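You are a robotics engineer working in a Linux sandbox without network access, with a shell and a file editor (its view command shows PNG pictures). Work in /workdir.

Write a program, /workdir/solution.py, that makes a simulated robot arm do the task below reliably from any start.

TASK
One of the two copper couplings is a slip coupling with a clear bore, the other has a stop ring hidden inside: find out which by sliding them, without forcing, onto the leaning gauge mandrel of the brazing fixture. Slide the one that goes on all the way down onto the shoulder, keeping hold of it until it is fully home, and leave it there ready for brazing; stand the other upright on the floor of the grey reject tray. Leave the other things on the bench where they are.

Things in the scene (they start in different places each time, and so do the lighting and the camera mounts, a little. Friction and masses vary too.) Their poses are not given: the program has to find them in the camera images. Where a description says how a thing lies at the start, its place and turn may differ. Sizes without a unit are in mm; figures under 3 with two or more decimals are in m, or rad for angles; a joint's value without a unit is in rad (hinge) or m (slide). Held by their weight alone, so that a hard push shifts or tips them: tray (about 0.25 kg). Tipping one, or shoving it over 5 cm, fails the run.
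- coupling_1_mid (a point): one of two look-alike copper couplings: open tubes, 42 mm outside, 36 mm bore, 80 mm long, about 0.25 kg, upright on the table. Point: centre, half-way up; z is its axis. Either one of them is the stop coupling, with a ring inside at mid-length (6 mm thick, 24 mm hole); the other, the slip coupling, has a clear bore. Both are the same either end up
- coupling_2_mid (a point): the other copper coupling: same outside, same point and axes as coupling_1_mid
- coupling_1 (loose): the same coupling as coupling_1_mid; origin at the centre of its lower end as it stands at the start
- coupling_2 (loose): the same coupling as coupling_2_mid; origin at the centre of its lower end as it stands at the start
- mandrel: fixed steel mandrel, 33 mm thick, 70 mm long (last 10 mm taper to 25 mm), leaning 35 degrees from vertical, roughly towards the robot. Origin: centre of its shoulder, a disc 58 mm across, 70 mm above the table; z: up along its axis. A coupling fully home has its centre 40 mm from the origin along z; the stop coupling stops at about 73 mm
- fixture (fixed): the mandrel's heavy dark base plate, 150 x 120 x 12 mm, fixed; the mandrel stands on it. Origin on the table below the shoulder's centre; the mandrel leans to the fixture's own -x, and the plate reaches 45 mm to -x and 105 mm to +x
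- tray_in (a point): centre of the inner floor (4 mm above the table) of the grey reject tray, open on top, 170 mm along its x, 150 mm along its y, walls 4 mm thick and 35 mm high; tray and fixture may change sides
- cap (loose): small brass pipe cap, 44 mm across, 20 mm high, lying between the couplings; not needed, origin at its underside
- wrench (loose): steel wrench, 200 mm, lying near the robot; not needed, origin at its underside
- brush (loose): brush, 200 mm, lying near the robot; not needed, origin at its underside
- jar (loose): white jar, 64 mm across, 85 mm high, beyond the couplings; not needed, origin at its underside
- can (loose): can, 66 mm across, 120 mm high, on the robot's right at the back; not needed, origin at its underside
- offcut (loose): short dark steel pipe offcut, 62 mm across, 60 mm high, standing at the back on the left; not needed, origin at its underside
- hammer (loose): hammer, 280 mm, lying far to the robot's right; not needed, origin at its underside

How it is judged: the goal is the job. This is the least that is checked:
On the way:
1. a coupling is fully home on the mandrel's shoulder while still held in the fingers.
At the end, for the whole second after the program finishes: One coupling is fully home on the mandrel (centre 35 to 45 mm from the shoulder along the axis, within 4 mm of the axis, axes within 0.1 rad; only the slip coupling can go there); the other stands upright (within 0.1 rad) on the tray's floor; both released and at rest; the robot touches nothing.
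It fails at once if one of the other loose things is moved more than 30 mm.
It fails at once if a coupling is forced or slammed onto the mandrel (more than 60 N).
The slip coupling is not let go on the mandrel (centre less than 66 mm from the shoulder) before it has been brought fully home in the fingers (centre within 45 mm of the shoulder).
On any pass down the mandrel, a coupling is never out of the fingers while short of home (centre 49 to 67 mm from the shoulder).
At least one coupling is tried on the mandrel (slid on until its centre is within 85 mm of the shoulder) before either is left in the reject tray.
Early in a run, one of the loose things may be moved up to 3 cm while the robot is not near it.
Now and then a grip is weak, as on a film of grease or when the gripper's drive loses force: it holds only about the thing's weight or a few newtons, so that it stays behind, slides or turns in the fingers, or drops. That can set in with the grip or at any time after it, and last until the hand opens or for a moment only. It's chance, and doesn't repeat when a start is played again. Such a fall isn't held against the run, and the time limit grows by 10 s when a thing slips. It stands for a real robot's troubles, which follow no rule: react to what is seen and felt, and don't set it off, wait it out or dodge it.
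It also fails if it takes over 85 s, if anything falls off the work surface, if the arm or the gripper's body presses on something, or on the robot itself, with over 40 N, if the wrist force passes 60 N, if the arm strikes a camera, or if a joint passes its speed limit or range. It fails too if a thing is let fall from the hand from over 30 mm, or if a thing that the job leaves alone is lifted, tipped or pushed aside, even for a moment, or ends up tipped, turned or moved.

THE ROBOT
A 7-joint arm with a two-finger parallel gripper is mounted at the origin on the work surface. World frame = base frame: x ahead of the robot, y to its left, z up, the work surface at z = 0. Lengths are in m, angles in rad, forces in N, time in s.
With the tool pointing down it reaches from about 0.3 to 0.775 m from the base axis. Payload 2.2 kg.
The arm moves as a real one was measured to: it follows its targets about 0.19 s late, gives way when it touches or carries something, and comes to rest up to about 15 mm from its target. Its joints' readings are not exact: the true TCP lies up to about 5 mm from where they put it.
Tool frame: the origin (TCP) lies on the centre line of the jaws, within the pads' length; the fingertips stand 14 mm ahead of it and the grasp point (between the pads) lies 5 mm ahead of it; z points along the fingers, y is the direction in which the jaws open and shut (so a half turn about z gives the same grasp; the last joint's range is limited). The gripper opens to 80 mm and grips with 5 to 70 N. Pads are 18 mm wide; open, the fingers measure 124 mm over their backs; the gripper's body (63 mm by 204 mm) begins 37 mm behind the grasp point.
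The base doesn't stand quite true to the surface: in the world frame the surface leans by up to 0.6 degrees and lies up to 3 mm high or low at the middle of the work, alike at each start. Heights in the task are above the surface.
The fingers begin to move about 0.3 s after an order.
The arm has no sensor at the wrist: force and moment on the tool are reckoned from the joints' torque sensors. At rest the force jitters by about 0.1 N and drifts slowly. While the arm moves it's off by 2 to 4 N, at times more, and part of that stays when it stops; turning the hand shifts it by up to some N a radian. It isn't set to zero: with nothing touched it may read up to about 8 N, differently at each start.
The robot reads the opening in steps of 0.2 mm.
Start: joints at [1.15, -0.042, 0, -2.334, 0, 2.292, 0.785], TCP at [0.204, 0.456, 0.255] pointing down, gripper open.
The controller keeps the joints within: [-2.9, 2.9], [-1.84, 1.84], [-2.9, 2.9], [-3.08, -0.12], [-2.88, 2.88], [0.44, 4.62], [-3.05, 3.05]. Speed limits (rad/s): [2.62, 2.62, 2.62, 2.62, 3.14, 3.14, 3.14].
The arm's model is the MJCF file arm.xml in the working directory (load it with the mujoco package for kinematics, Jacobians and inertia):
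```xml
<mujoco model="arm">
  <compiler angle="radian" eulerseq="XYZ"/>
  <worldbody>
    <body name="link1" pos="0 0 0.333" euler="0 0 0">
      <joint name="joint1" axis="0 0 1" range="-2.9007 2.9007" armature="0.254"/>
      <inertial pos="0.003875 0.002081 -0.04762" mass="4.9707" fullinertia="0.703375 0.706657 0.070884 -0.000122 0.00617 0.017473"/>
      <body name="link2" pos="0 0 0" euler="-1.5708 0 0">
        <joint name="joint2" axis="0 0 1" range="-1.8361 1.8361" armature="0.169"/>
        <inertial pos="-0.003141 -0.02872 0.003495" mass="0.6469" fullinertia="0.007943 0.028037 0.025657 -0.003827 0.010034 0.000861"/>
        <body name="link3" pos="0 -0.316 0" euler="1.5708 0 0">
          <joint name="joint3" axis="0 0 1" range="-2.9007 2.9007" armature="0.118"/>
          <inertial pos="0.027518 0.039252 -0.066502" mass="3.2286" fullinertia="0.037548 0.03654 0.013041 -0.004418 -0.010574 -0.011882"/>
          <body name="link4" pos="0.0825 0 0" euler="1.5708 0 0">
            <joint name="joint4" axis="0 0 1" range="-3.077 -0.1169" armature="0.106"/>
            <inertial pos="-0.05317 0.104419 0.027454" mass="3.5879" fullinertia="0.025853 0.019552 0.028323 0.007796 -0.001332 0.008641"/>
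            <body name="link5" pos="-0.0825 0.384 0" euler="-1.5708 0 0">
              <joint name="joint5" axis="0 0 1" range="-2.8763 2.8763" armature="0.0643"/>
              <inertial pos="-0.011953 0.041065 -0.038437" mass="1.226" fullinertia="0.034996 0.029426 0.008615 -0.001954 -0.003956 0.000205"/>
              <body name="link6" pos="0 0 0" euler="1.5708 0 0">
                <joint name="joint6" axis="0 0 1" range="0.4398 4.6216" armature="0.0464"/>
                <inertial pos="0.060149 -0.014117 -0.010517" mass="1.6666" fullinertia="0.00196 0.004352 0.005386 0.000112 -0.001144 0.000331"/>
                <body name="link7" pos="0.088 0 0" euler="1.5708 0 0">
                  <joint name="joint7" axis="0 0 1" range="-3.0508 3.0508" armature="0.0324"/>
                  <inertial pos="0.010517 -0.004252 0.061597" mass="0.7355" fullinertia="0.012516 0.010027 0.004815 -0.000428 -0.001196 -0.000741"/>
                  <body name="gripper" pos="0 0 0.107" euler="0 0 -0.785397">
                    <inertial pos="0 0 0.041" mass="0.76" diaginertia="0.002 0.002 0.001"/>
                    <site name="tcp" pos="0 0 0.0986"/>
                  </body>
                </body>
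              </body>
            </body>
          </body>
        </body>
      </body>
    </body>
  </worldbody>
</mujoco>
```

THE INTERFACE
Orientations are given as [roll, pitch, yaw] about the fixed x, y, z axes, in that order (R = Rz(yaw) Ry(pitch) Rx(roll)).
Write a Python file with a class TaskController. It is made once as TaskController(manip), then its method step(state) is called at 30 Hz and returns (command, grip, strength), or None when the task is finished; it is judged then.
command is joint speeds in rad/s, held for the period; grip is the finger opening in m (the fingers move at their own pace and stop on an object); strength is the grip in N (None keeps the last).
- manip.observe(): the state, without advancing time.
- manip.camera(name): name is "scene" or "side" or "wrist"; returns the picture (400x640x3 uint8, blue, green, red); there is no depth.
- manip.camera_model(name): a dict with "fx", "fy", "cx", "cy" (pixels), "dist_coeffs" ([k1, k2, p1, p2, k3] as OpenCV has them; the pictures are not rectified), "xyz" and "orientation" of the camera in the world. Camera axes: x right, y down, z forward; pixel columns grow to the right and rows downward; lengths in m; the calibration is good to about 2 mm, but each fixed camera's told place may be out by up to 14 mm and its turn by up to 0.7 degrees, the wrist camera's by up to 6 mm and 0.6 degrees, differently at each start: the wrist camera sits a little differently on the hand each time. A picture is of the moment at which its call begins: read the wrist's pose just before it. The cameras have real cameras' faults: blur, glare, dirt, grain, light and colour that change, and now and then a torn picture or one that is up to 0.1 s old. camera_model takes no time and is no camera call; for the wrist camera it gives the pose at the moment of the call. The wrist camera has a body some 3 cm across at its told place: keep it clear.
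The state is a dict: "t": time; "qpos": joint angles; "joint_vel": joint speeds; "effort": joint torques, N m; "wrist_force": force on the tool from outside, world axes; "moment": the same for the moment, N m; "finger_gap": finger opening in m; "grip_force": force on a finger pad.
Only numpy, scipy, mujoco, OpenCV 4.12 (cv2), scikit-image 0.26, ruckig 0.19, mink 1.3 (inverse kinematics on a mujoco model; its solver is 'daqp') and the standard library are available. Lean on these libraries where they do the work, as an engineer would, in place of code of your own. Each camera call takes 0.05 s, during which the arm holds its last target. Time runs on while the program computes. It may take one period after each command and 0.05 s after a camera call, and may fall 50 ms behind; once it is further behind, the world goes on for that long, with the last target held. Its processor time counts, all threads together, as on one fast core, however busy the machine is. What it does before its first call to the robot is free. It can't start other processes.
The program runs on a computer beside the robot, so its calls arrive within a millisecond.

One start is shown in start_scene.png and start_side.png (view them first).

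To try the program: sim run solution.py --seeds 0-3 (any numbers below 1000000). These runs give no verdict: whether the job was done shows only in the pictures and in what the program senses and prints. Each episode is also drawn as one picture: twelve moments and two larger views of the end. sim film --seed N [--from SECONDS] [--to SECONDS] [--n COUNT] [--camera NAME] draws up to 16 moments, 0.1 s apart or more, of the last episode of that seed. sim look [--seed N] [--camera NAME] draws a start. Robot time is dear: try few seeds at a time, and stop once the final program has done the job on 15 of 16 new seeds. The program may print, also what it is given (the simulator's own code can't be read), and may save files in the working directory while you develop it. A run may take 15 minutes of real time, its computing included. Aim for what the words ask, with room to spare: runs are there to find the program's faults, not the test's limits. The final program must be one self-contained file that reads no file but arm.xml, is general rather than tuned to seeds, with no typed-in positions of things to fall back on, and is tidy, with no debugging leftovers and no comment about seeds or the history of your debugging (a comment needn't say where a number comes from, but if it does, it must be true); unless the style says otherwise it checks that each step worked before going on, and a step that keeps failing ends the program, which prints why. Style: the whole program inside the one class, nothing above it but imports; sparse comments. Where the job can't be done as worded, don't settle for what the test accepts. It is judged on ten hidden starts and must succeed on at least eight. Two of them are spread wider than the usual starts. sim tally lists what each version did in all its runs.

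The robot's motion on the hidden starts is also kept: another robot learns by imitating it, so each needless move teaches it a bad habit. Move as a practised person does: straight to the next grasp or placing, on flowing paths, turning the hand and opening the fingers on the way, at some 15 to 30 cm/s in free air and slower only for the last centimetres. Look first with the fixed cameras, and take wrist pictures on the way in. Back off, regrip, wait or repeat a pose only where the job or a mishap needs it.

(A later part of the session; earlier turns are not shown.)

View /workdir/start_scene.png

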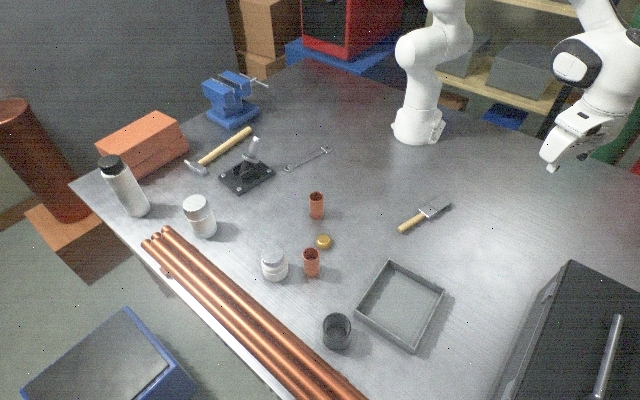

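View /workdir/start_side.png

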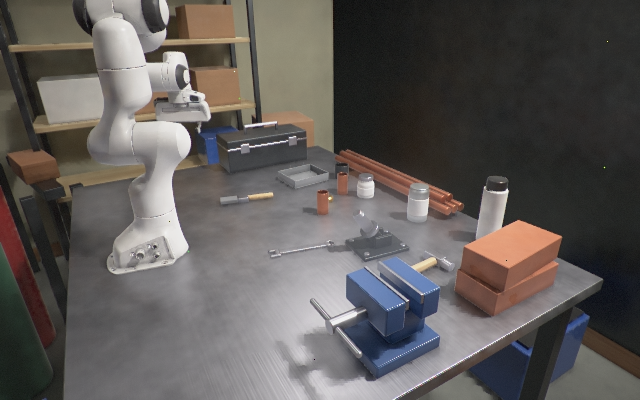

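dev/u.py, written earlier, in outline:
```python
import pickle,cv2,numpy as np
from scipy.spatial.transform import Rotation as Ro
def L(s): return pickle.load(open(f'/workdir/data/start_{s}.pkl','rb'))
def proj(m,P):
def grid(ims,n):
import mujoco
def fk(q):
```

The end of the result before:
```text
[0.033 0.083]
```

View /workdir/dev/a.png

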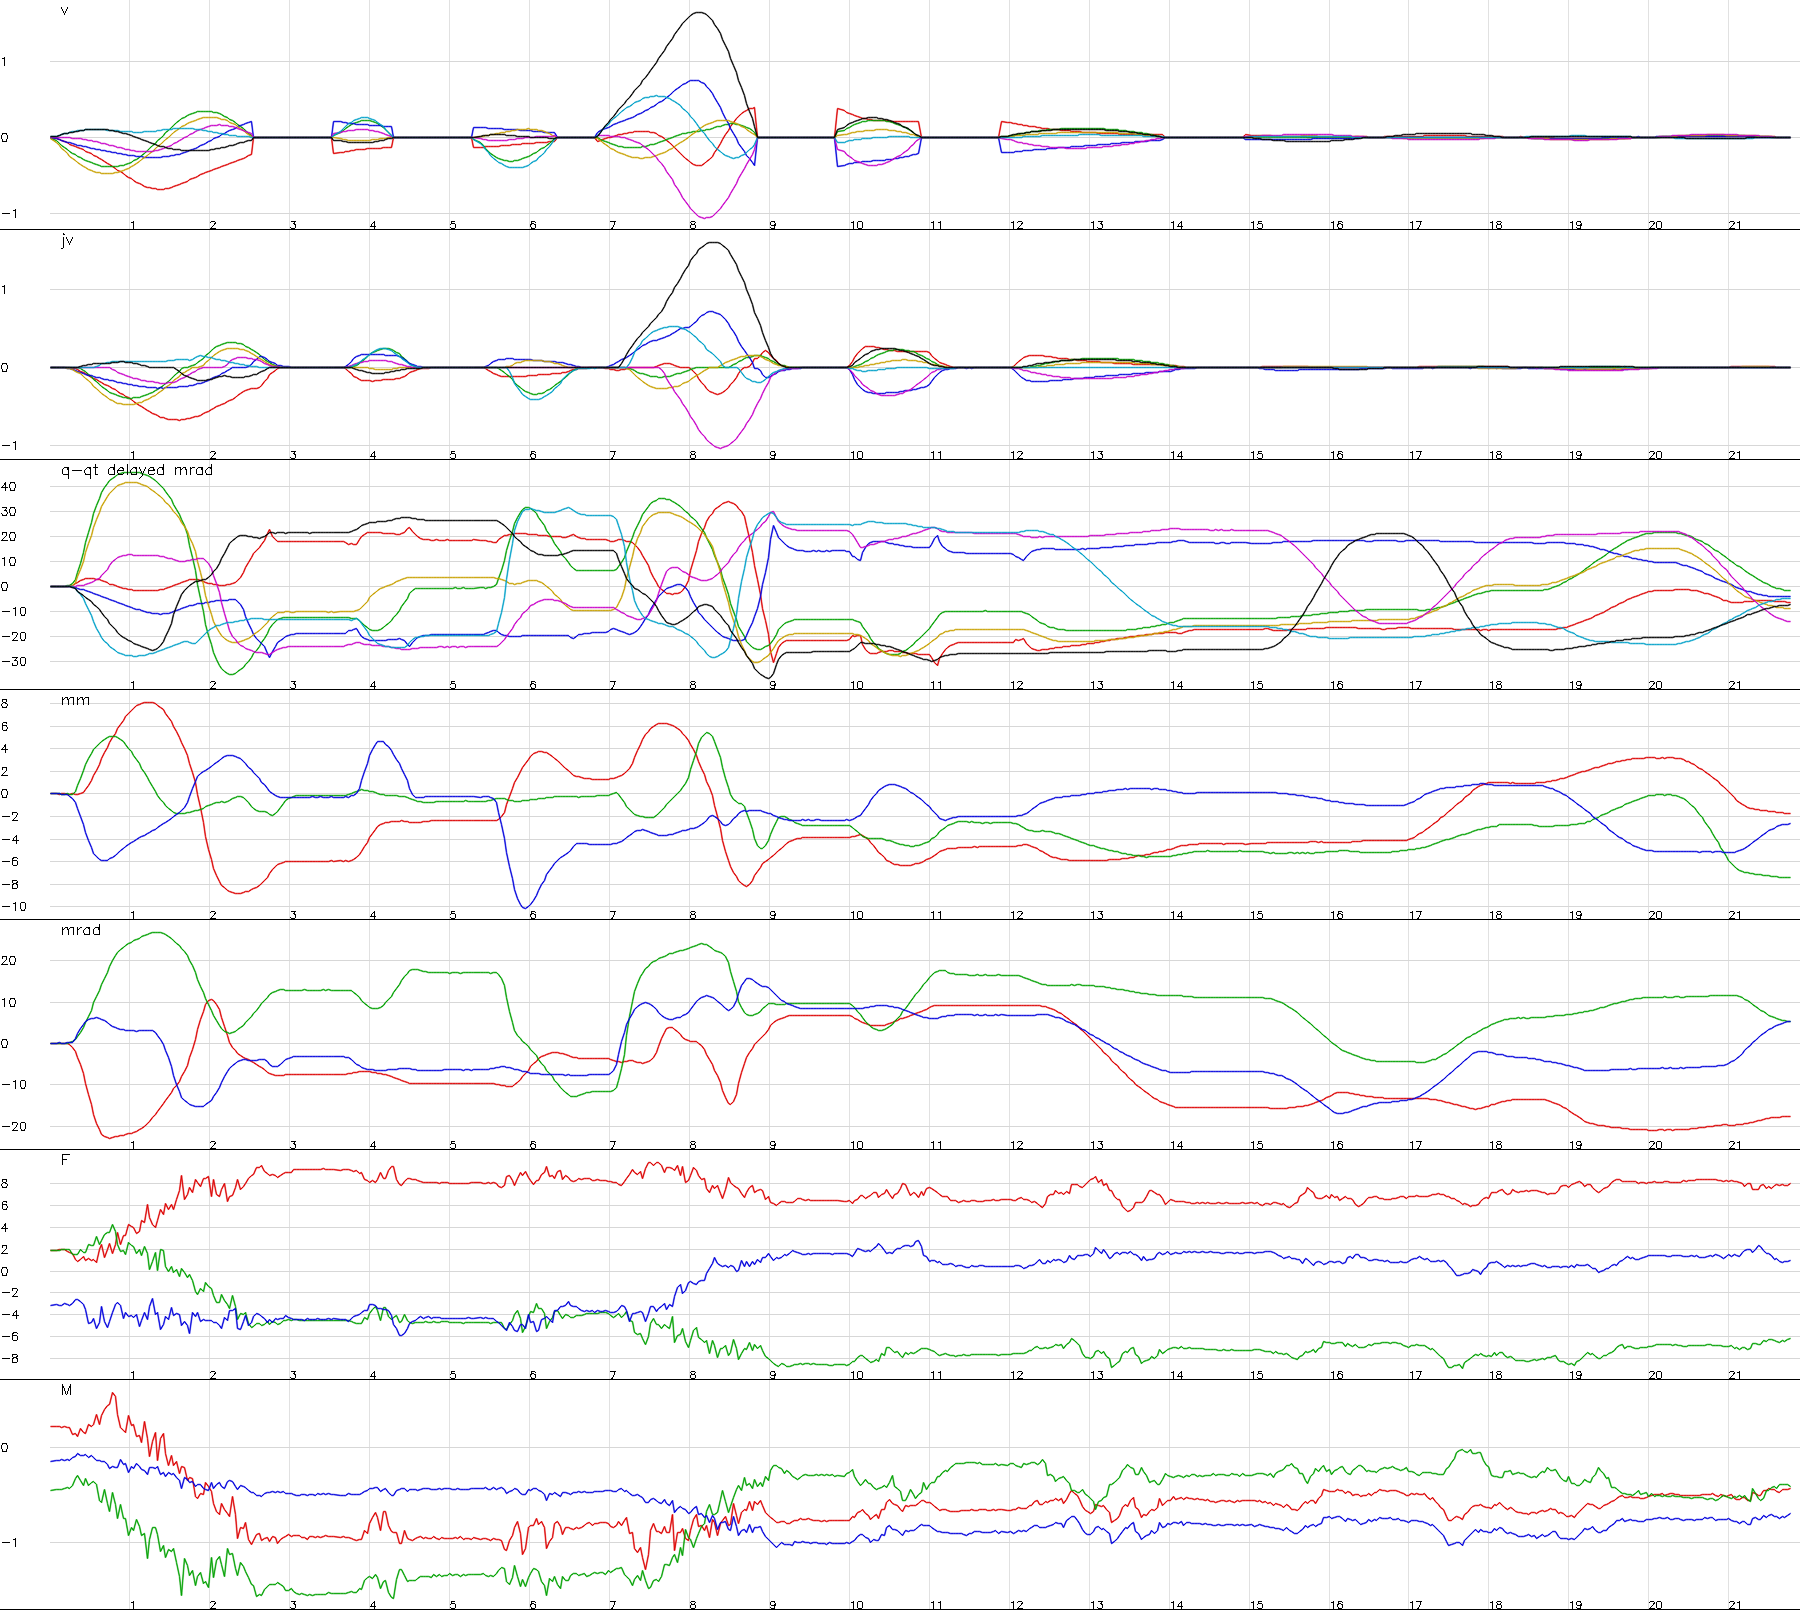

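```bash
cd /workdir/dev; cat > ident.py <<'E'
from u import *
import u
from scipy.optimize import least_squares
logs=[pickle.load(open(f'../data/fly_{s}.pkl','rb'))[0] for s in(0,1)]
D=[]
for lg in logs:
    g=lambda k:np.array([l[k] for l in lg])
    t,q,qt,v=g('t'),g('qpos'),g('qt'),g('joint_vel');a=np.gradient(v,t,axis=0)
    J=[];Ma=[]
    for i in range(len(t)):
        J.append(fk(q[i])[2]);u._d.qvel[:]=v[i];mujoco.mj_forward(u._M,u._d);M=np.zeros(7);mujoco.mj_mulM(u._M,u._d,M,a[i]);Ma.append(M)
    D.append((t,q,qt,v,np.array(J),np.array(Ma)))
def res(p,show=False):
    Kq,Dq,fr=p[:7],p[7:14],p[14:21];Kx=np.repeat(p[21:23],3);Dx=np.repeat(p[23:25],3);o=[]
    for t,q,qt,v,J,Ma in D:
        e=np.array([np.interp(t-p[25],t,qt[:,j]) for j in range(7)]).T-q
        tau=Kq*e-Dq*v+np.einsum('nij,ni->nj',J,Kx*np.einsum('nij,nj->ni',J,e)-Dx*np.einsum('nij,nj->ni',J,v))-Ma
        if show: return t,tau,v
        o.append(((tau-fr*np.sign(v))/fr)[abs(v)>.015])
    return np.r_[np.concatenate(o),(p[0]-40)*10]
p0=np.r_[40,30,50,25,35,25,10,4,6,5,5,3,2,1,[.8]*7,400,15,37,2,.02]
r=least_squares(res,p0,x_scale=p0,loss='soft_l1',f_scale=.1);print(r.x.round(3),np.std(r.fun))
t,tau,v=res(r.x,True)
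plot(t,[(str(j),np.c_[tau[:,j],np.clip(v[:,j]*10,-1,1)]) for j in range(7)])
np.save('id.npy',r.x)
E
python ident.py
```

View /workdir/dev/a.png

```text
[4.00040e+01 3.35757e+02 6.42960e+01 6.97370e+01 4.60030e+01 6.27800e+01
 5.55900e+00 6.08800e+00 2.61590e+01 6.99200e+00 1.12570e+01 5.32400e+00
 7.74000e+00 7.48000e-01 9.93000e-01 1.17750e+01 1.35900e+00 2.23700e+00
 1.09100e+00 1.47900e+00 1.96000e-01 2.66771e+02 1.04550e+01 1.90650e+01
 1.37200e+00 5.90000e-02] 0.3036617498359994
```

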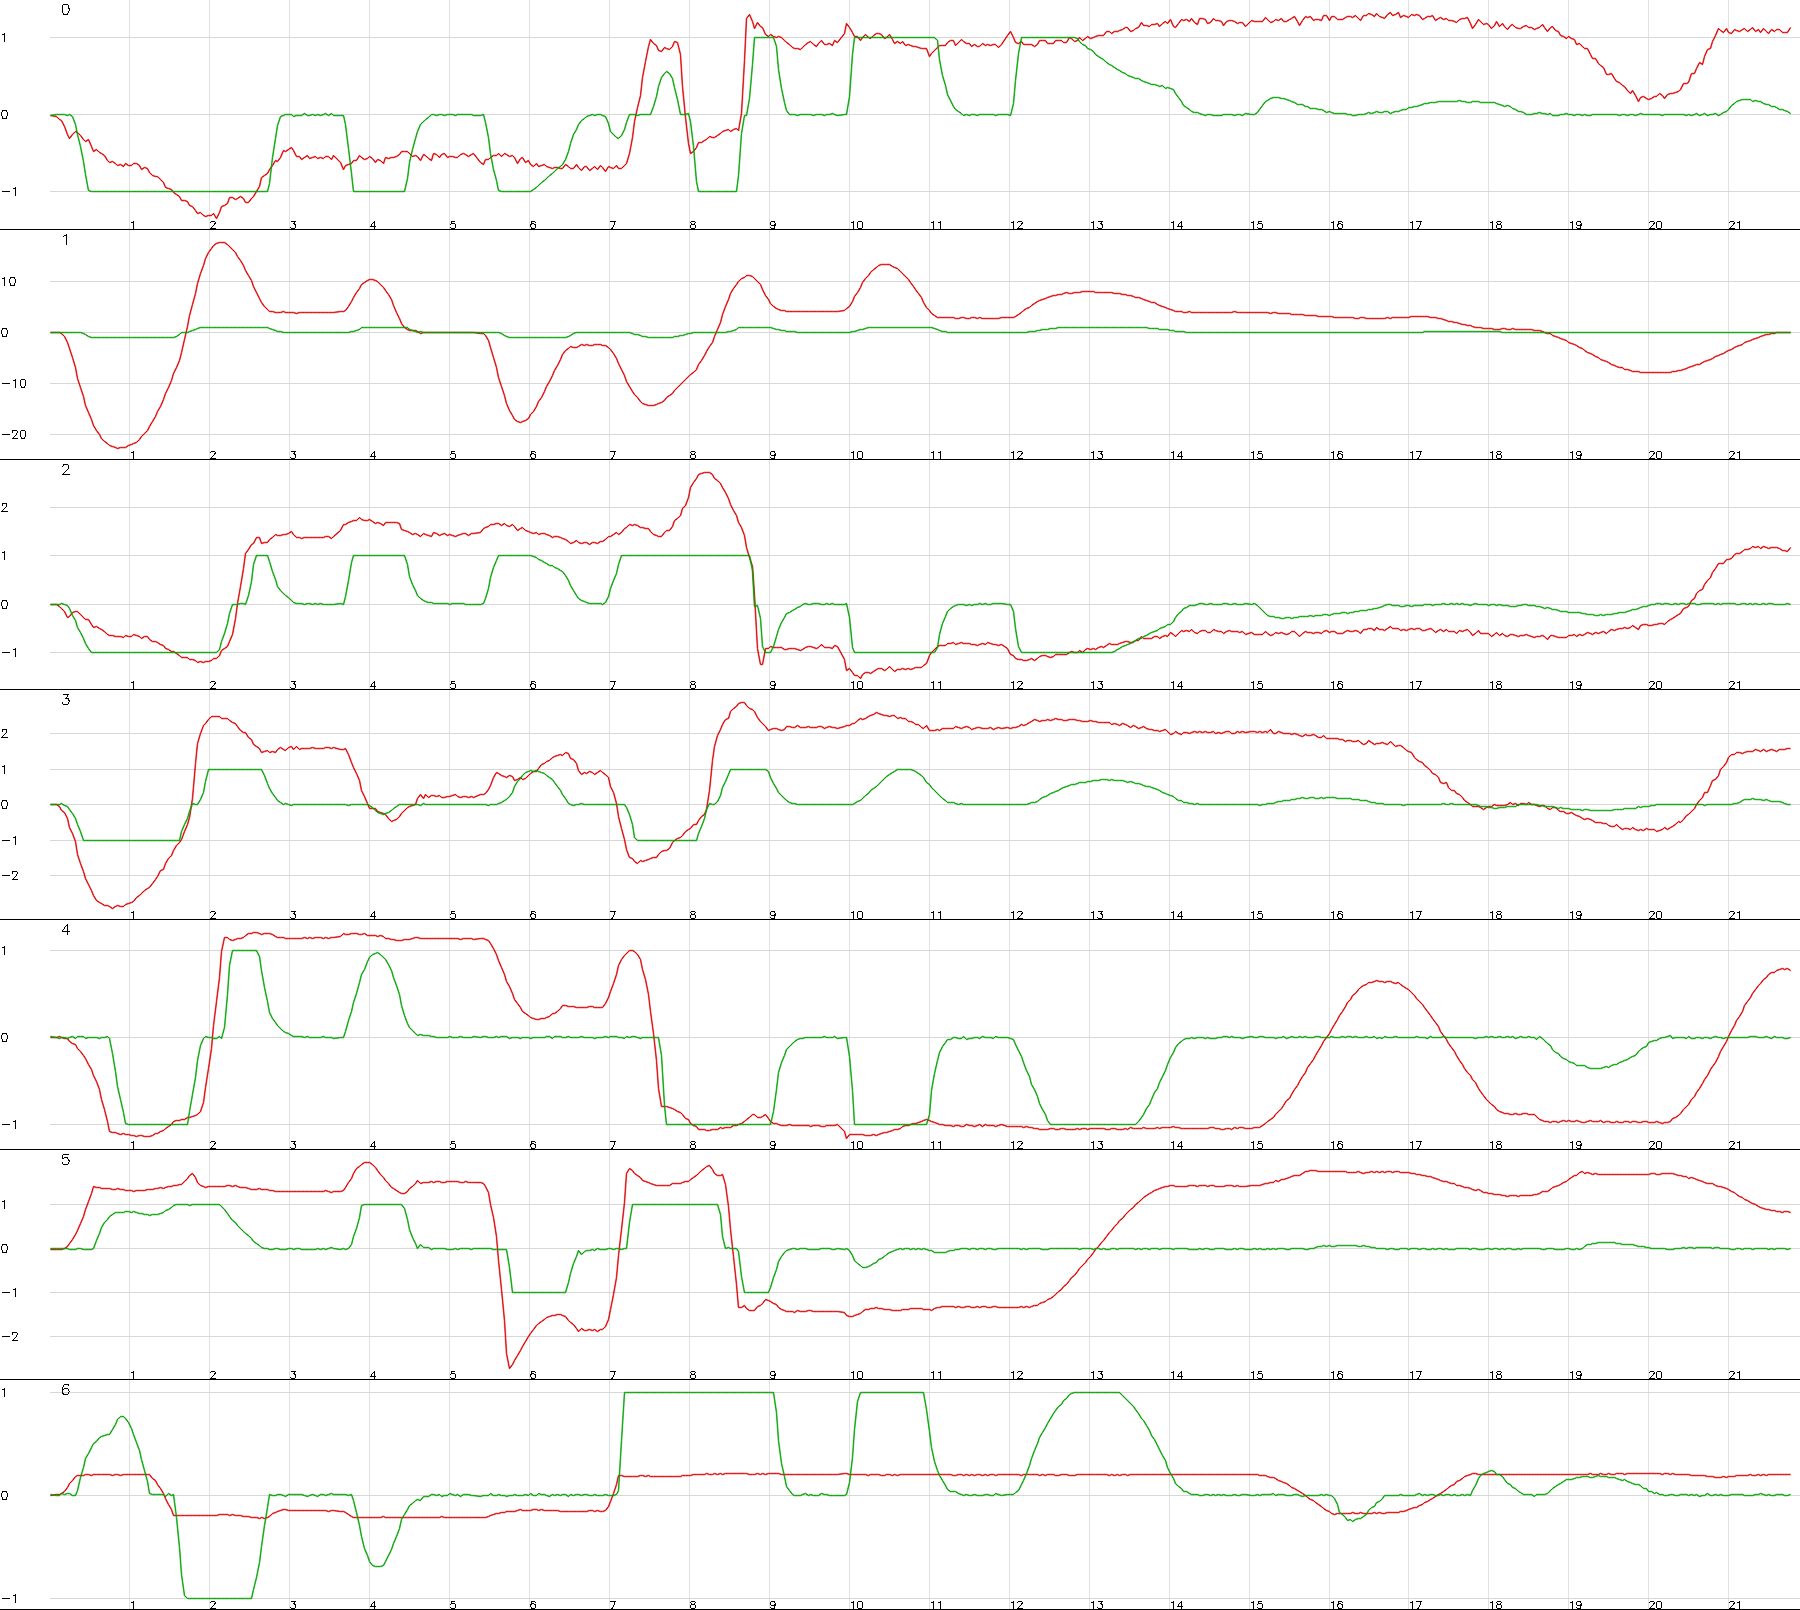

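```bash
cd /workdir/dev; python - <<'E'
t=open('ident.py').read()
t=t[:t.index('def res')]+'''
def res(p,show=False):
    Kq,Dq,fr=p[:7],p[7:14],p[14:21];Kx=np.repeat(p[21:23],3);Dx=np.repeat(p[23:25],3);o=[]
    for t,q,qt,v,J,Ma in D:
        e=np.array([np.interp(t-p[25],t,qt[:,j]) for j in range(7)]).T-q
        K=np.diag(Kq)+np.einsum('nij,i,nik->njk',J,Kx,J)
        tau=np.einsum('njk,nk->nj',K,e)-Dq*v-np.einsum('nij,ni->nj',J,Dx*np.einsum('nij,nj->ni',J,v))-Ma-p[26:33]
        if show: return t,tau,v
        o.append(((tau-fr*np.sign(v))/np.einsum('njj->nj',K)*100)[abs(v)>.015])
    return np.r_[np.concatenate(o),(p[:7]/p0[:7]-1)*.3]
p0=np.r_[40,30,50,25,35,25,10,4,6,5,5,3,2,1,[.8]*7,400,15,37,2,.02,[.1]*7]
r=least_squares(res,p0,x_scale=p0,loss='soft_l1',f_scale=.1);np.set_printoptions(suppress=True);print(r.x.round(3),np.std(r.fun))
t,tau,v=res(r.x,True)
plot(t,[(str(j),np.c_[tau[:,j],np.clip(v[:,j]*10,-1,1)]) for j in range(7)],H=170)
np.save('id.npy',r.x)
'''
open('ident.py','w').write(t)
E
python ident.py
```

View /workdir/dev/a.png

```text
[ 64.604  44.029  76.116  15.703  65.395  79.122   9.835   8.693   8.429
   9.003   4.583   6.795   8.89    1.226   1.361   0.973   1.165   0.759
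   1.561   1.965   0.337 401.625  19.462  30.229   2.328   0.07    0.324
  -0.923   0.451   0.853   0.136  -0.003   0.012] 0.13857449817061193
```

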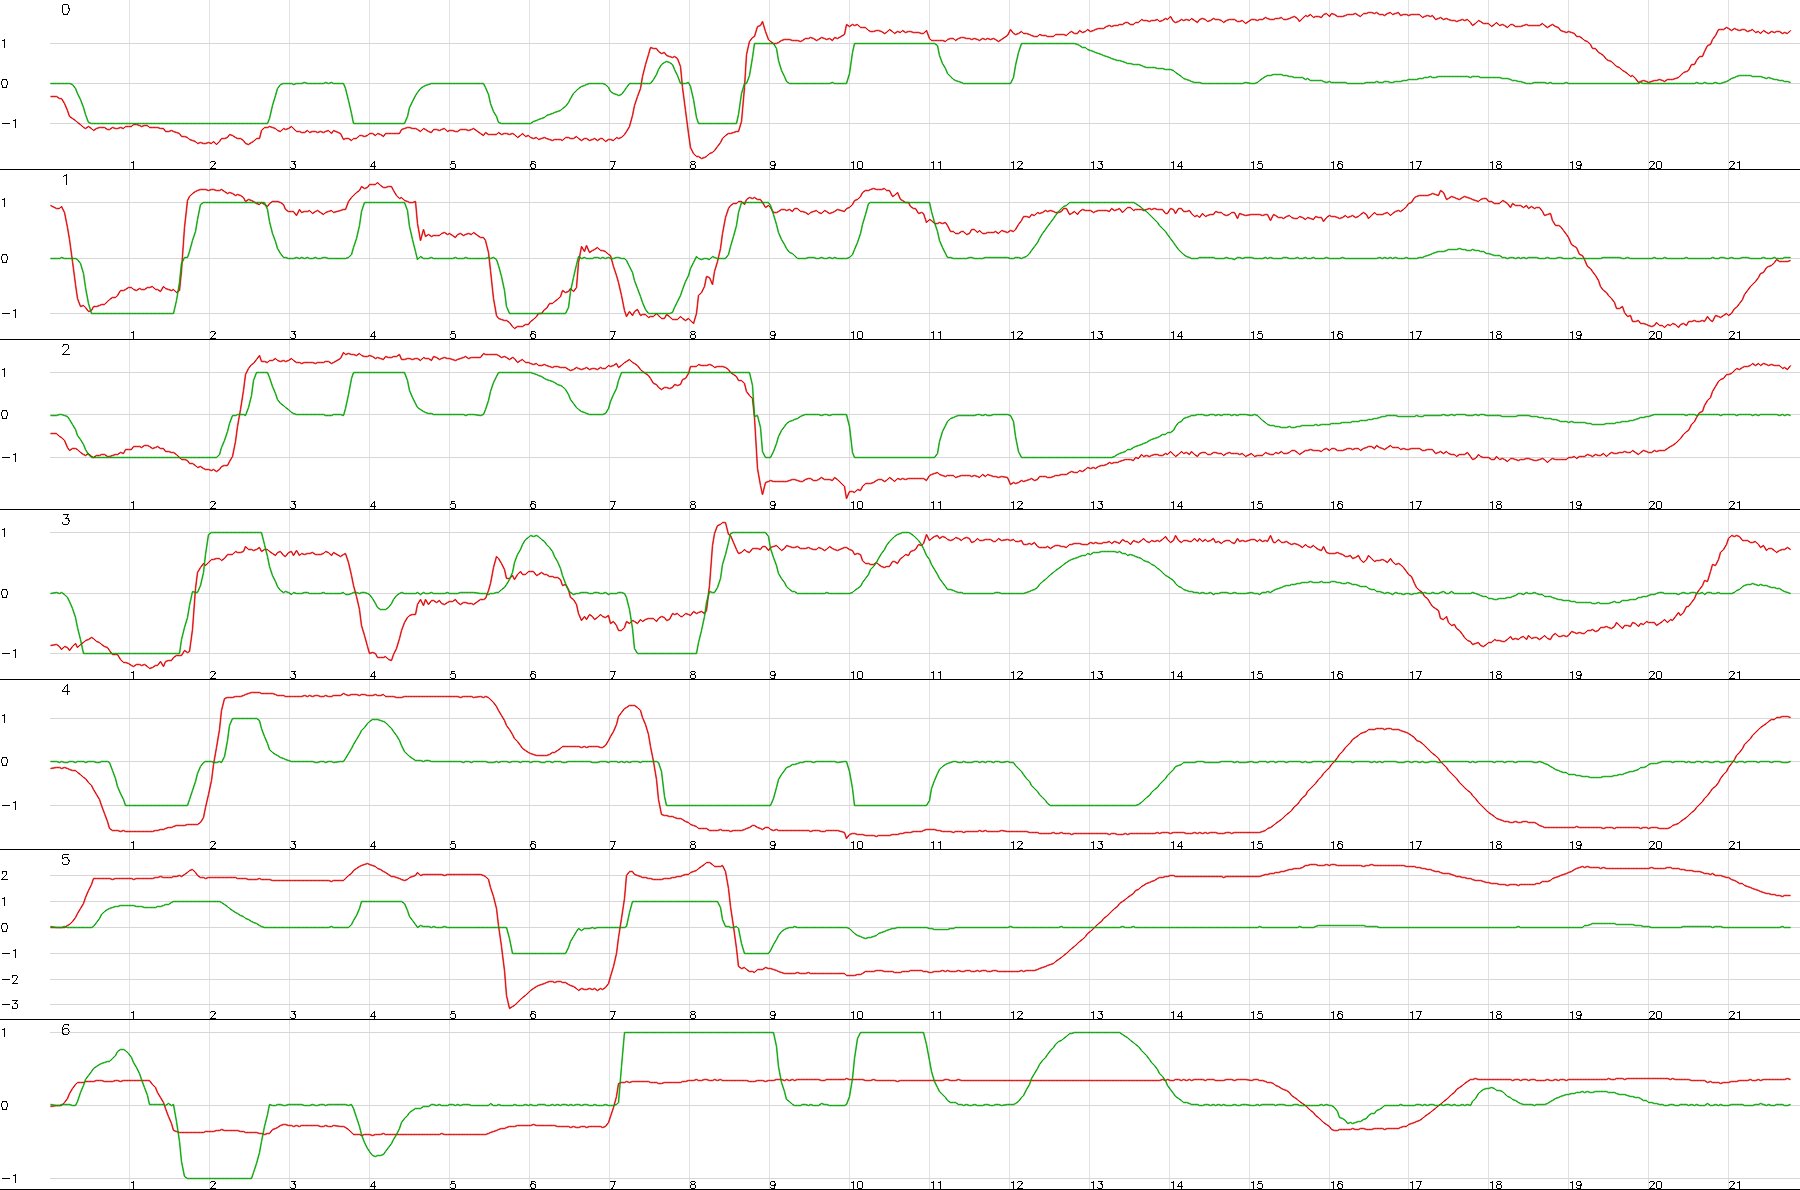

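```bash
cd /workdir/dev; python - <<'E'
from u import *
G=[]
for s in range(24):
    im=np.mean([cv2.medianBlur(i,3) for i in L(s)['wrist']],0).astype('f4').mean(2);g=cv2.GaussianBlur(np.log(im+15),(0,0),1.)
    m=np.hypot(cv2.Sobel(g,-1,1,0),cv2.Sobel(g,-1,0,1))/8;G.append(m/(m+.03))
out=[];S=[]
for (x0,x1) in((120,230),(470,580)):
    T=G[0][325:385,x0:x1]
    for it in range(4):
        sh=[];A=[]
        for g in G:
            r=cv2.matchTemplate(cv2.copyMakeBorder(g,0,30,0,0,cv2.BORDER_REPLICATE)[285:425,x0-40:x1+40],T,cv2.TM_CCOEFF_NORMED);_,v,_,(x,y)=cv2.minMaxLoc(r);sh.append((x-40,y-40))
        sh=np.array(sh);mu=sh.mean(0)
        T=np.mean([cv2.getRectSubPix(g,(x1-x0,60),((x0+x1-1)/2+a-mu[0],354.5+b-mu[1])) for g,(a,b) in zip(G,sh)],0) if it==3 else np.mean([cv2.getRectSubPix(g,(x1-x0,60),((x0+x1-1)/2+float(a),354.5+float(b))) for g,(a,b) in zip(G,sh)],0)
        if it==3: T=np.mean([cv2.getRectSubPix(g,(x1-x0,90),((x0+x1-1)/2+a-mu[0],354.5+b-mu[1])) for g,(a,b) in zip(G,sh)],0)
    S.append(sh-mu);print(mu)
    im=cv2.cvtColor(cv2.resize((T/T.max()*255).astype('u1'),None,fx=8,fy=8,interpolation=cv2.INTER_CUBIC),8)
    for x in range(x0,x1,10):
        for y in range(310,400,10): cv2.circle(im,((x-x0)*8+4,(y-310)*8+4),2,(0,255,0),-1)
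        cv2.putText(im,str(x),((x-x0)*8,20),0,.5,(0,255,255))
    for y in range(320,400,10): cv2.putText(im,str(y),(10,(y-310)*8+8),0,.5,(0,255,255))
    out.append(im);np.save(f'T{x0}.npy',T)
print(np.hstack(S).round(1).tolist())
p=pickle.load(open('../data/fly_0.pkl','rb'))[1];p1=pickle.load(open('../data/fly_1.pkl','rb'))[1]
z=np.hstack([cv2.resize(p[5][2][60:330,205:425],None,fx=4,fy=4,interpolation=2),cv2.convertScaleAbs(cv2.resize(p1[5][2][100:370,250:470],None,fx=4,fy=4,interpolation=2),alpha=2)])
cv2.imwrite('a.png',np.vstack([np.hstack(out),z]))
E
```

View /workdir/dev/a.png

```text
[ -7.625      -10.54166667]
[-8.20833333 -6.66666667]
[[7.6, 10.5, 8.2, 6.7], [-11.4, 4.5, -14.8, 3.7], [7.6, 5.5, -1.8, 7.7], [-0.4, -1.5, 4.2, -2.3], [7.6, -16.5, -6.8, -19.3], [7.6, -24.5, 1.2, -23.3], [3.6, 5.5, 13.2, 2.7], [-6.4, -2.5, -4.8, -3.3], [-6.4, 0.5, -7.8, 3.7], [8.6, -1.5, 10.2, -1.3], [-5.4, 1.5, -18.8, -0.3], [11.6, 4.5, -0.8, 5.7], [-5.4, -3.5, 5.2, -3.3], [9.6, 0.5, 13.2, 0.7], [7.6, 5.5, 5.2, 5.7], [-22.4, -0.5, -13.8, -1.3], [-5.4, 10.5, -0.8, 12.7], [-9.4, -9.5, 3.2, -7.3], [2.6, 13.5, 7.2, 14.7], [-8.4, -1.5, -12.8, 2.7], [0.6, -0.5, 4.2, -2.3], [-0.4, -8.5, 2.2, -8.3], [7.6, -1.5, -1.8, -3.3], [-1.4, 8.5, 7.2, 9.7]]
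```

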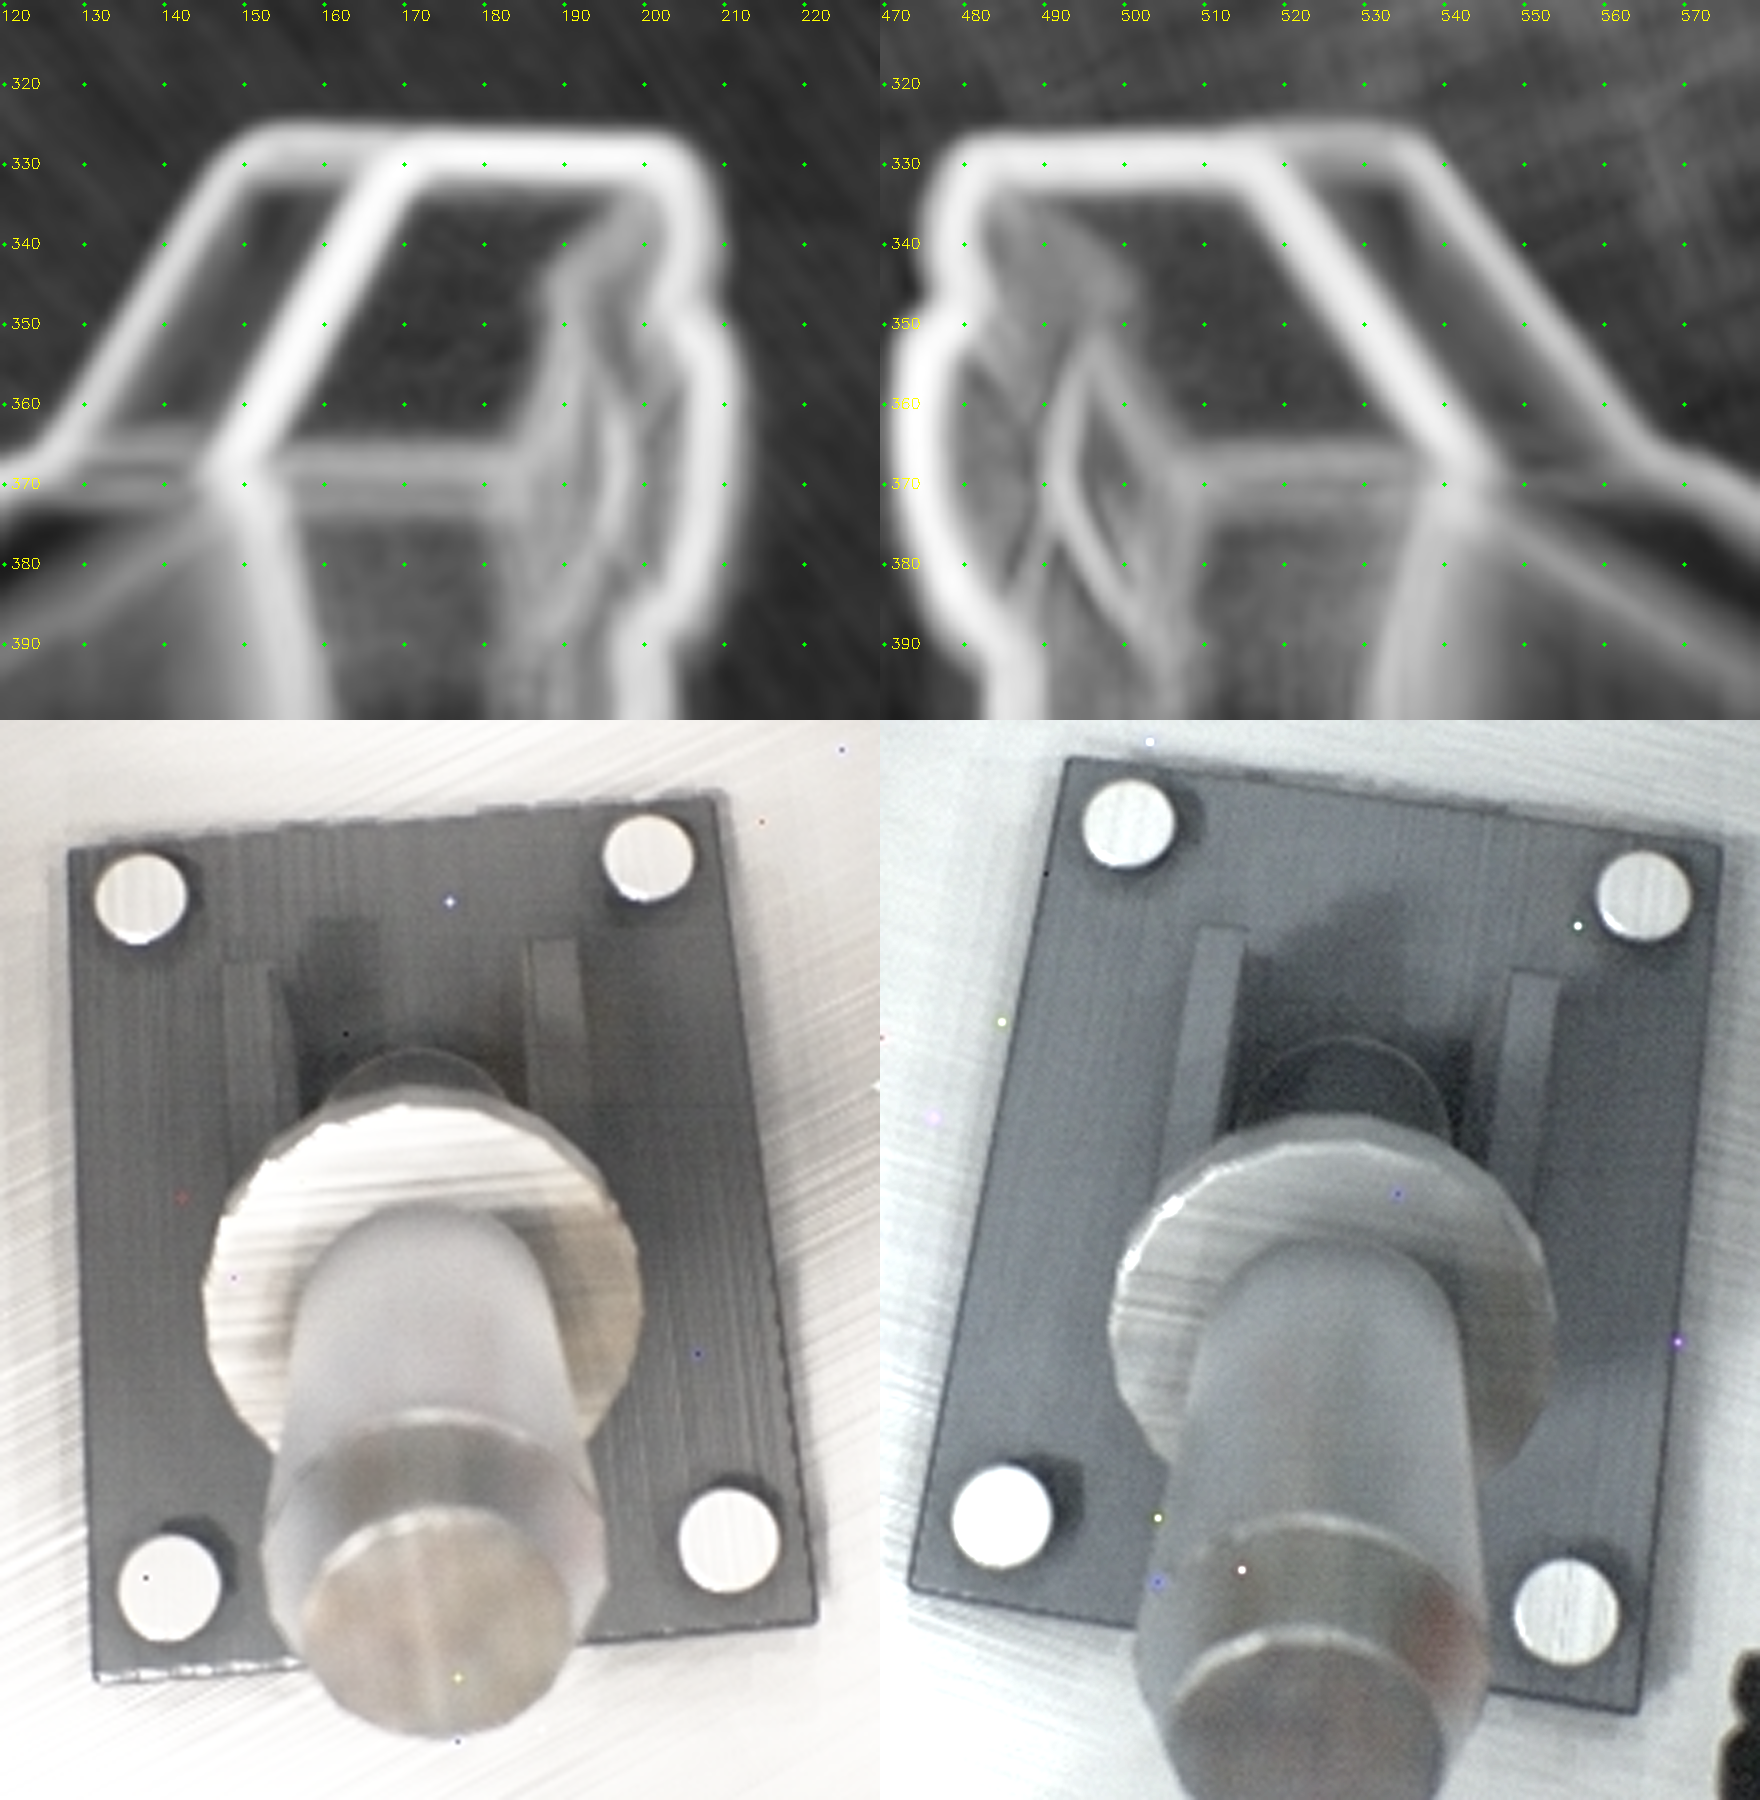

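```bash
cd /workdir/dev; cat > vis.py <<'E'
import cv2
import numpy as np
from types import SimpleNamespace
from scipy.spatial.transform import Rotation
class V:
    RADIUS, LENGTH = 0.021, 0.080
    LEAN = np.radians(35)
    BOLT=[.061,.046,.0075,.017]; DISC=.008
#<<
    # ---- geometry ----

    @staticmethod
    def pose(xyz=(0, 0, 0), rpy=(0, 0, 0)):
        T = np.eye(4)
        T[:3, :3], T[:3, 3] = Rotation.from_euler("xyz", rpy).as_matrix(), xyz
        return T

    @staticmethod
    def nudge(T, twist):
        D = np.eye(4)
        D[:3, :3], D[:3, 3] = Rotation.from_rotvec(twist[3:]).as_matrix(), twist[:3]
        return T @ D

    @staticmethod
    def twist(A, B):
        """B as seen from A: offset and rotation vector."""
        D = np.linalg.inv(A) @ B
        return np.r_[D[:3, 3], Rotation.from_matrix(D[:3, :3]).as_rotvec()]

    @staticmethod
    def apply(T, points):
        return points @ T[:3, :3].T + T[:3, 3]

    # ---- outlines: rows of point, tangent, outward direction and polarity ----

    @staticmethod
    def line(a, b, outward, polarity, n):
        a, b = np.array(a, float), np.array(b, float)
        points = a + np.outer((np.arange(n) + 0.5) / n, b - a)
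        return np.c_[points, np.tile(np.r_[(b - a) / np.linalg.norm(b - a), outward, polarity], (n, 1))]

    @staticmethod
    def arc(centre, radius, start, end, polarity, n):
        angle = start + (end - start) * (np.arange(n) + 0.5) / n
        c, s, zero = np.cos(angle), np.sin(angle), np.zeros(n)
        return np.c_[centre + radius * np.c_[c, s, zero], -s, c, zero, c, s, zero, zero + polarity]

    def cylinder(self, eye, radius, low, high, polarity, n_side, n_end):
        facing = np.arctan2(eye[1], eye[0])
        half = np.arccos(min(radius / np.hypot(eye[0], eye[1]), 0.99))
        rows = []
        for angle in (facing - half, facing + half):
            out = np.array([np.cos(angle), np.sin(angle), 0])
            rows.append(self.line(radius * out + [0, 0, low], radius * out + [0, 0, high], out, polarity, n_side))
        for z, sign in ((low, -1), (high, 1)):
            span = (half, 2 * np.pi - half) if sign * (eye[2] - z) > 0 else (-half, half)
            end = self.arc([0, 0, z], radius, facing + span[0], facing + span[1], polarity, n_end)
            end[:, 8] = sign
            rows.append(end)
        return np.vstack(rows)

    def hidden(self, points, eye, frame, radius, low, high):
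        """Which points a cylinder along the frame's z hides from the eye."""
        inverse = np.linalg.inv(frame)
        p, e = self.apply(inverse, points), self.apply(inverse, eye)
        d = p - e
        ends = np.sort((np.array([[low], [high]]) - e[2]) / (d[:, 2] + 1e-9), axis=0).clip(0, 1)
        t = np.clip(-d[:, :2] @ e[:2] / (d[:, :2] ** 2).sum(1), *ends)
        return (ends[1] > ends[0]) & (np.linalg.norm(e[:2] + t[:, None] * d[:, :2], axis=1) < radius)

    def coupling_outline(self, eye):
        return self.cylinder(eye, self.RADIUS, -self.LENGTH / 2, self.LENGTH / 2, 1, 18, 22)

    def finger_outline(self, eye):
        rows = []
        for side in (1, -1):
            for a, b, polarity, n in self.FINGER_EDGES:
                a, b = (np.array(p) * [1e-3, 1e-3 * side, 1e-3] for p in (a, b))
                rows.append(self.line(a, b, [0, -side, 1], polarity, n))
        return np.vstack(rows)

    def fixture_outline(self, eye):
        rows = []
        corners = np.array([[0.105, 0.06], [-0.045, 0.06], [-0.045, -0.06], [0.105, -0.06]])
        for a, b in zip(corners, np.roll(corners, -1, 0)):
            out = np.sign([b[1] - a[1], a[0] - b[0], 0])
            z = 0 if out[:2] @ (eye[:2] - a) > 0 else 0.012
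            rows.append(self.line([*a, z], [*b, z], out, -1, 16))
            bolt = np.r_[np.sign(a) * self.BOLT[:2] + [0.03, 0], self.BOLT[3]]
            rows.append(self.arc(bolt, self.BOLT[2], 0, 2 * np.pi, 1, 12))
        plate = np.vstack(rows)
        plate = plate[~self.hidden(plate[:, :3], eye, self.MANDREL, 0.031, -0.03, 0)]
        local = self.apply(np.linalg.inv(self.MANDREL), eye)
        shoulder = self.arc([0, 0, 0], 0.029, 0, 2 * np.pi, 1, 40)
        shaft = self.cylinder(local, 0.0165, 0.005, 0.06, 0, 12, 1)[:24]
        upper = np.vstack([shoulder, shaft])
        upper[:, :9] = (upper[:, :9].reshape(-1, 3) @ self.MANDREL[:3, :3].T).reshape(-1, 9)
        upper[:, :3] += self.MANDREL[:3, 3]
        rows = np.vstack([plate, upper[:40]])
        return np.vstack([rows[~self.hidden(rows[:, :3], eye, self.MANDREL, 0.018, 0.002, 0.07)], upper[40:]])

    # ---- pictures ----

    @staticmethod
    def develop(image, lens, where):
        b, g, r = cv2.split(cv2.GaussianBlur(cv2.medianBlur(image, 3).astype(np.float32), (0, 0), 0.8))
        grey = (b + g + r) / 3
        sample = np.s_[::8, ::8]
        r, b = (c * np.median((g[sample] + 5) / (c[sample] + 5)) for c in (r, b))
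        red = (r - g) - 0.7 * np.maximum((g - b) - 0.6 * (r - g), 0)
        return SimpleNamespace(lens=lens, pose=where, grey=np.sqrt(grey) / 6, copper=red / (r + 25))

    def project(self, view, points, frame=np.eye(4)):
        lens = view.lens
        c = self.apply(np.linalg.inv(view.pose) @ frame, points)
        depth = np.maximum(c[..., 2], 0.01)
        x, y = c[..., 0] / depth, c[..., 1] / depth
        k1, k2, _, _, k3 = lens["dist_coeffs"]
        r2 = np.minimum(x * x + y * y, 1.3)
        scale = 1 + r2 * (k1 + r2 * (k2 + r2 * k3))
        return np.stack([lens["fx"] * x * scale + lens["cx"], lens["fy"] * y * scale + lens["cy"]], -1)

    @staticmethod
    def sample(image, uv):
        return cv2.remap(image, uv.astype(np.float32), None, cv2.INTER_LINEAR, borderMode=cv2.BORDER_REPLICATE)

    def trace(self, view, outline, frame, blocked=None):
        """The outline's visible points, with their pixels, outward image normals and polarities."""
        rows = outline(self.apply(np.linalg.inv(frame), view.pose[:3, 3]))
        points = rows[:, :3]
        uv, along, out = self.project(view, points + 1e-4 * np.stack([0 * points, rows[:, 3:6], rows[:, 6:9]]), frame)
        normal = (along - uv)[:, ::-1] * [1, -1]
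        normal *= (np.sign((normal * (out - uv)).sum(1)) / (np.linalg.norm(normal, axis=1) + 1e-12))[:, None]
        keep = ((uv > 3) & (uv < [636, 396])).all(1)
        if blocked:
            keep &= ~blocked(self.apply(frame, points))
        return points[keep], uv[keep], normal[keep], rows[keep, 9]

    def edge_strength(self, image, uv, normal, polarity, span):
        step = span * normal[:, None]
        drop = self.sample(image, uv - step) - self.sample(image, uv + step)
        return np.where(polarity[:, None] == 0, np.abs(drop), polarity[:, None] * drop)

    def fit(self, view, channel, outline, frame, sigma, reach, blocked=None):
        """Fit an outline to the picture's edges; returns its pose and the share of it that was seen."""
        image, sigma = getattr(view, channel), np.array(sigma)
        points, uv, normal, polarity = self.trace(view, outline, frame, blocked)
        if len(points) < 25:
            return frame, 0.0
        shift = np.zeros(2)
        for radius, stride in ((reach, 3), (3, 1)):
            steps = np.arange(-(radius // stride), radius // stride + 1) * stride
            shifts = shift + np.stack(np.meshgrid(steps, steps), -1).reshape(-1, 2)
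            k = np.s_[::max(1, len(uv) * len(shifts) // 120000)]
            edge = self.edge_strength(image, uv[k, None] + shifts, normal[k], polarity[k], stride + 0.5)
            shift = shifts[(edge / (np.abs(edge) + 0.1)).sum(0).argmax()]
        x, seen = np.zeros(6), np.zeros(1)
        for window in (0, 10, 6, 4, 3, 3):
            current = self.nudge(frame, x)
            points, uv, normal, polarity = self.trace(view, outline, current, blocked)
            if len(points) < 25:
                return frame, 0.0
            moves = np.concatenate([np.eye(3)[:, None] + 0 * points, np.cross(np.eye(3)[:, None], points)])
            J = ((self.project(view, points + 1e-5 * moves, current) - uv) * normal).sum(-1).T * 1e5
            if window:
                offsets = np.arange(-window, window + 0.1, 0.5)
                edge = self.edge_strength(image, uv[:, None] + offsets[:, None] * normal[:, None], normal, polarity, 1)
                best = (edge * (1 - 0.3 * (offsets / window) ** 2)).argmax(1)
                peak = edge[np.arange(len(edge)), best].clip(0)
                mass = (edge - 0.6 * peak[:, None]).clip(0) * (np.abs(offsets - offsets[best, None]) < 2.1)
                residual = mass @ offsets / (mass.sum(1) + 1e-9)
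                weight = peak ** 2 / (peak ** 2 + 0.03 ** 2)
            else:
                residual, weight = normal @ shift, np.full(len(points), 0.05)
            robust, tolerance = weight, max(window / 4, 0.8)
            for _ in range(4 if window else 1):
                H = J.T * robust @ J / 4 + np.diag(sigma ** -2.0)
                dx = np.linalg.solve(H, J.T @ (robust * residual) / 4 - x / sigma ** 2)
                error = residual - J @ dx
                robust = weight / (1 + (error / tolerance) ** 2) ** 2
            x, seen = x + dx, (np.abs(error) < 1.5) & (weight > 0.3)
        return self.nudge(frame, x), seen.mean()
#>>
V.MANDREL=V.pose([0,0,.07],[0,-V.LEAN,0])
def draw(v,view,im,outline,T,blocked=None,k=2,col=(0,255,0)):
    for u in v.trace(view,outline,T,blocked)[1]: cv2.circle(im,tuple(((u+.5)*k*4-2).astype(int)),4,col,-1,cv2.LINE_AA,2)
E
cat > t1.py <<'E'
from u import *
from vis import *
np.set_printoptions(suppress=True,precision=1,linewidth=160)
v=V();d=L(0);m=d['wrist_m'];p,R,_=fk(d['st']['qpos']);H=np.eye(4);H[:3,:3]=R;H[:3,3]=p
C=np.linalg.inv(H)@v.pose(m['xyz'],m['orientation'])
def back(u,x):
    n=cv2.undistortPoints(np.array([[u]],float),np.array([[m['fx'],0,m['cx']],[0,m['fy'],m['cy']],[0,0,1]]),m['dist_coeffs'])[0,0];r=C[:3,:3]@[*n,1]
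    return (C[:3,3]+r*(x*1e-3-C[0,3])/r[0])*1e3
for a,b,x in [((168,329),(517,329.5),6),((202,329.5),(482,330),6),((205.5,334),(478.5,334),3),((205.5,346),(478,346),0),((208.5,355),(475,355),-4),((208.5,370),(475,370),-4),((168,331),(518,331),6),((149,366),(542,366),8),((148,331),(538,331),6),((127,365),(564,365),8)]:
    print(back(a,x),back(b,x))
E
python t1.py
```

```text
[  6.  -49.5  11.6] [ 6.  52.9 11.1]
[  6.  -39.4  11.5] [ 6.  42.5 11. ]
[  3.  -39.1  13. ] [ 3.  42.6 12.8]
[  0.  -39.   11.2] [ 0.  42.3 11. ]
[ -4.  -38.7  11.7] [-4.  42.2 11.5]
[ -4.  -37.2   5.8] [-4.  40.1  5.6]
[  6.  -49.2  10.7] [ 6.  52.9 10.5]
[  8.  -48.2  -4.6] [ 8.  51.5 -4.9]
[  6.  -55.   10.7] [ 6.  58.8 10.4]
[  8.  -53.9  -4.3] [ 8.  57.3 -4.6]
```

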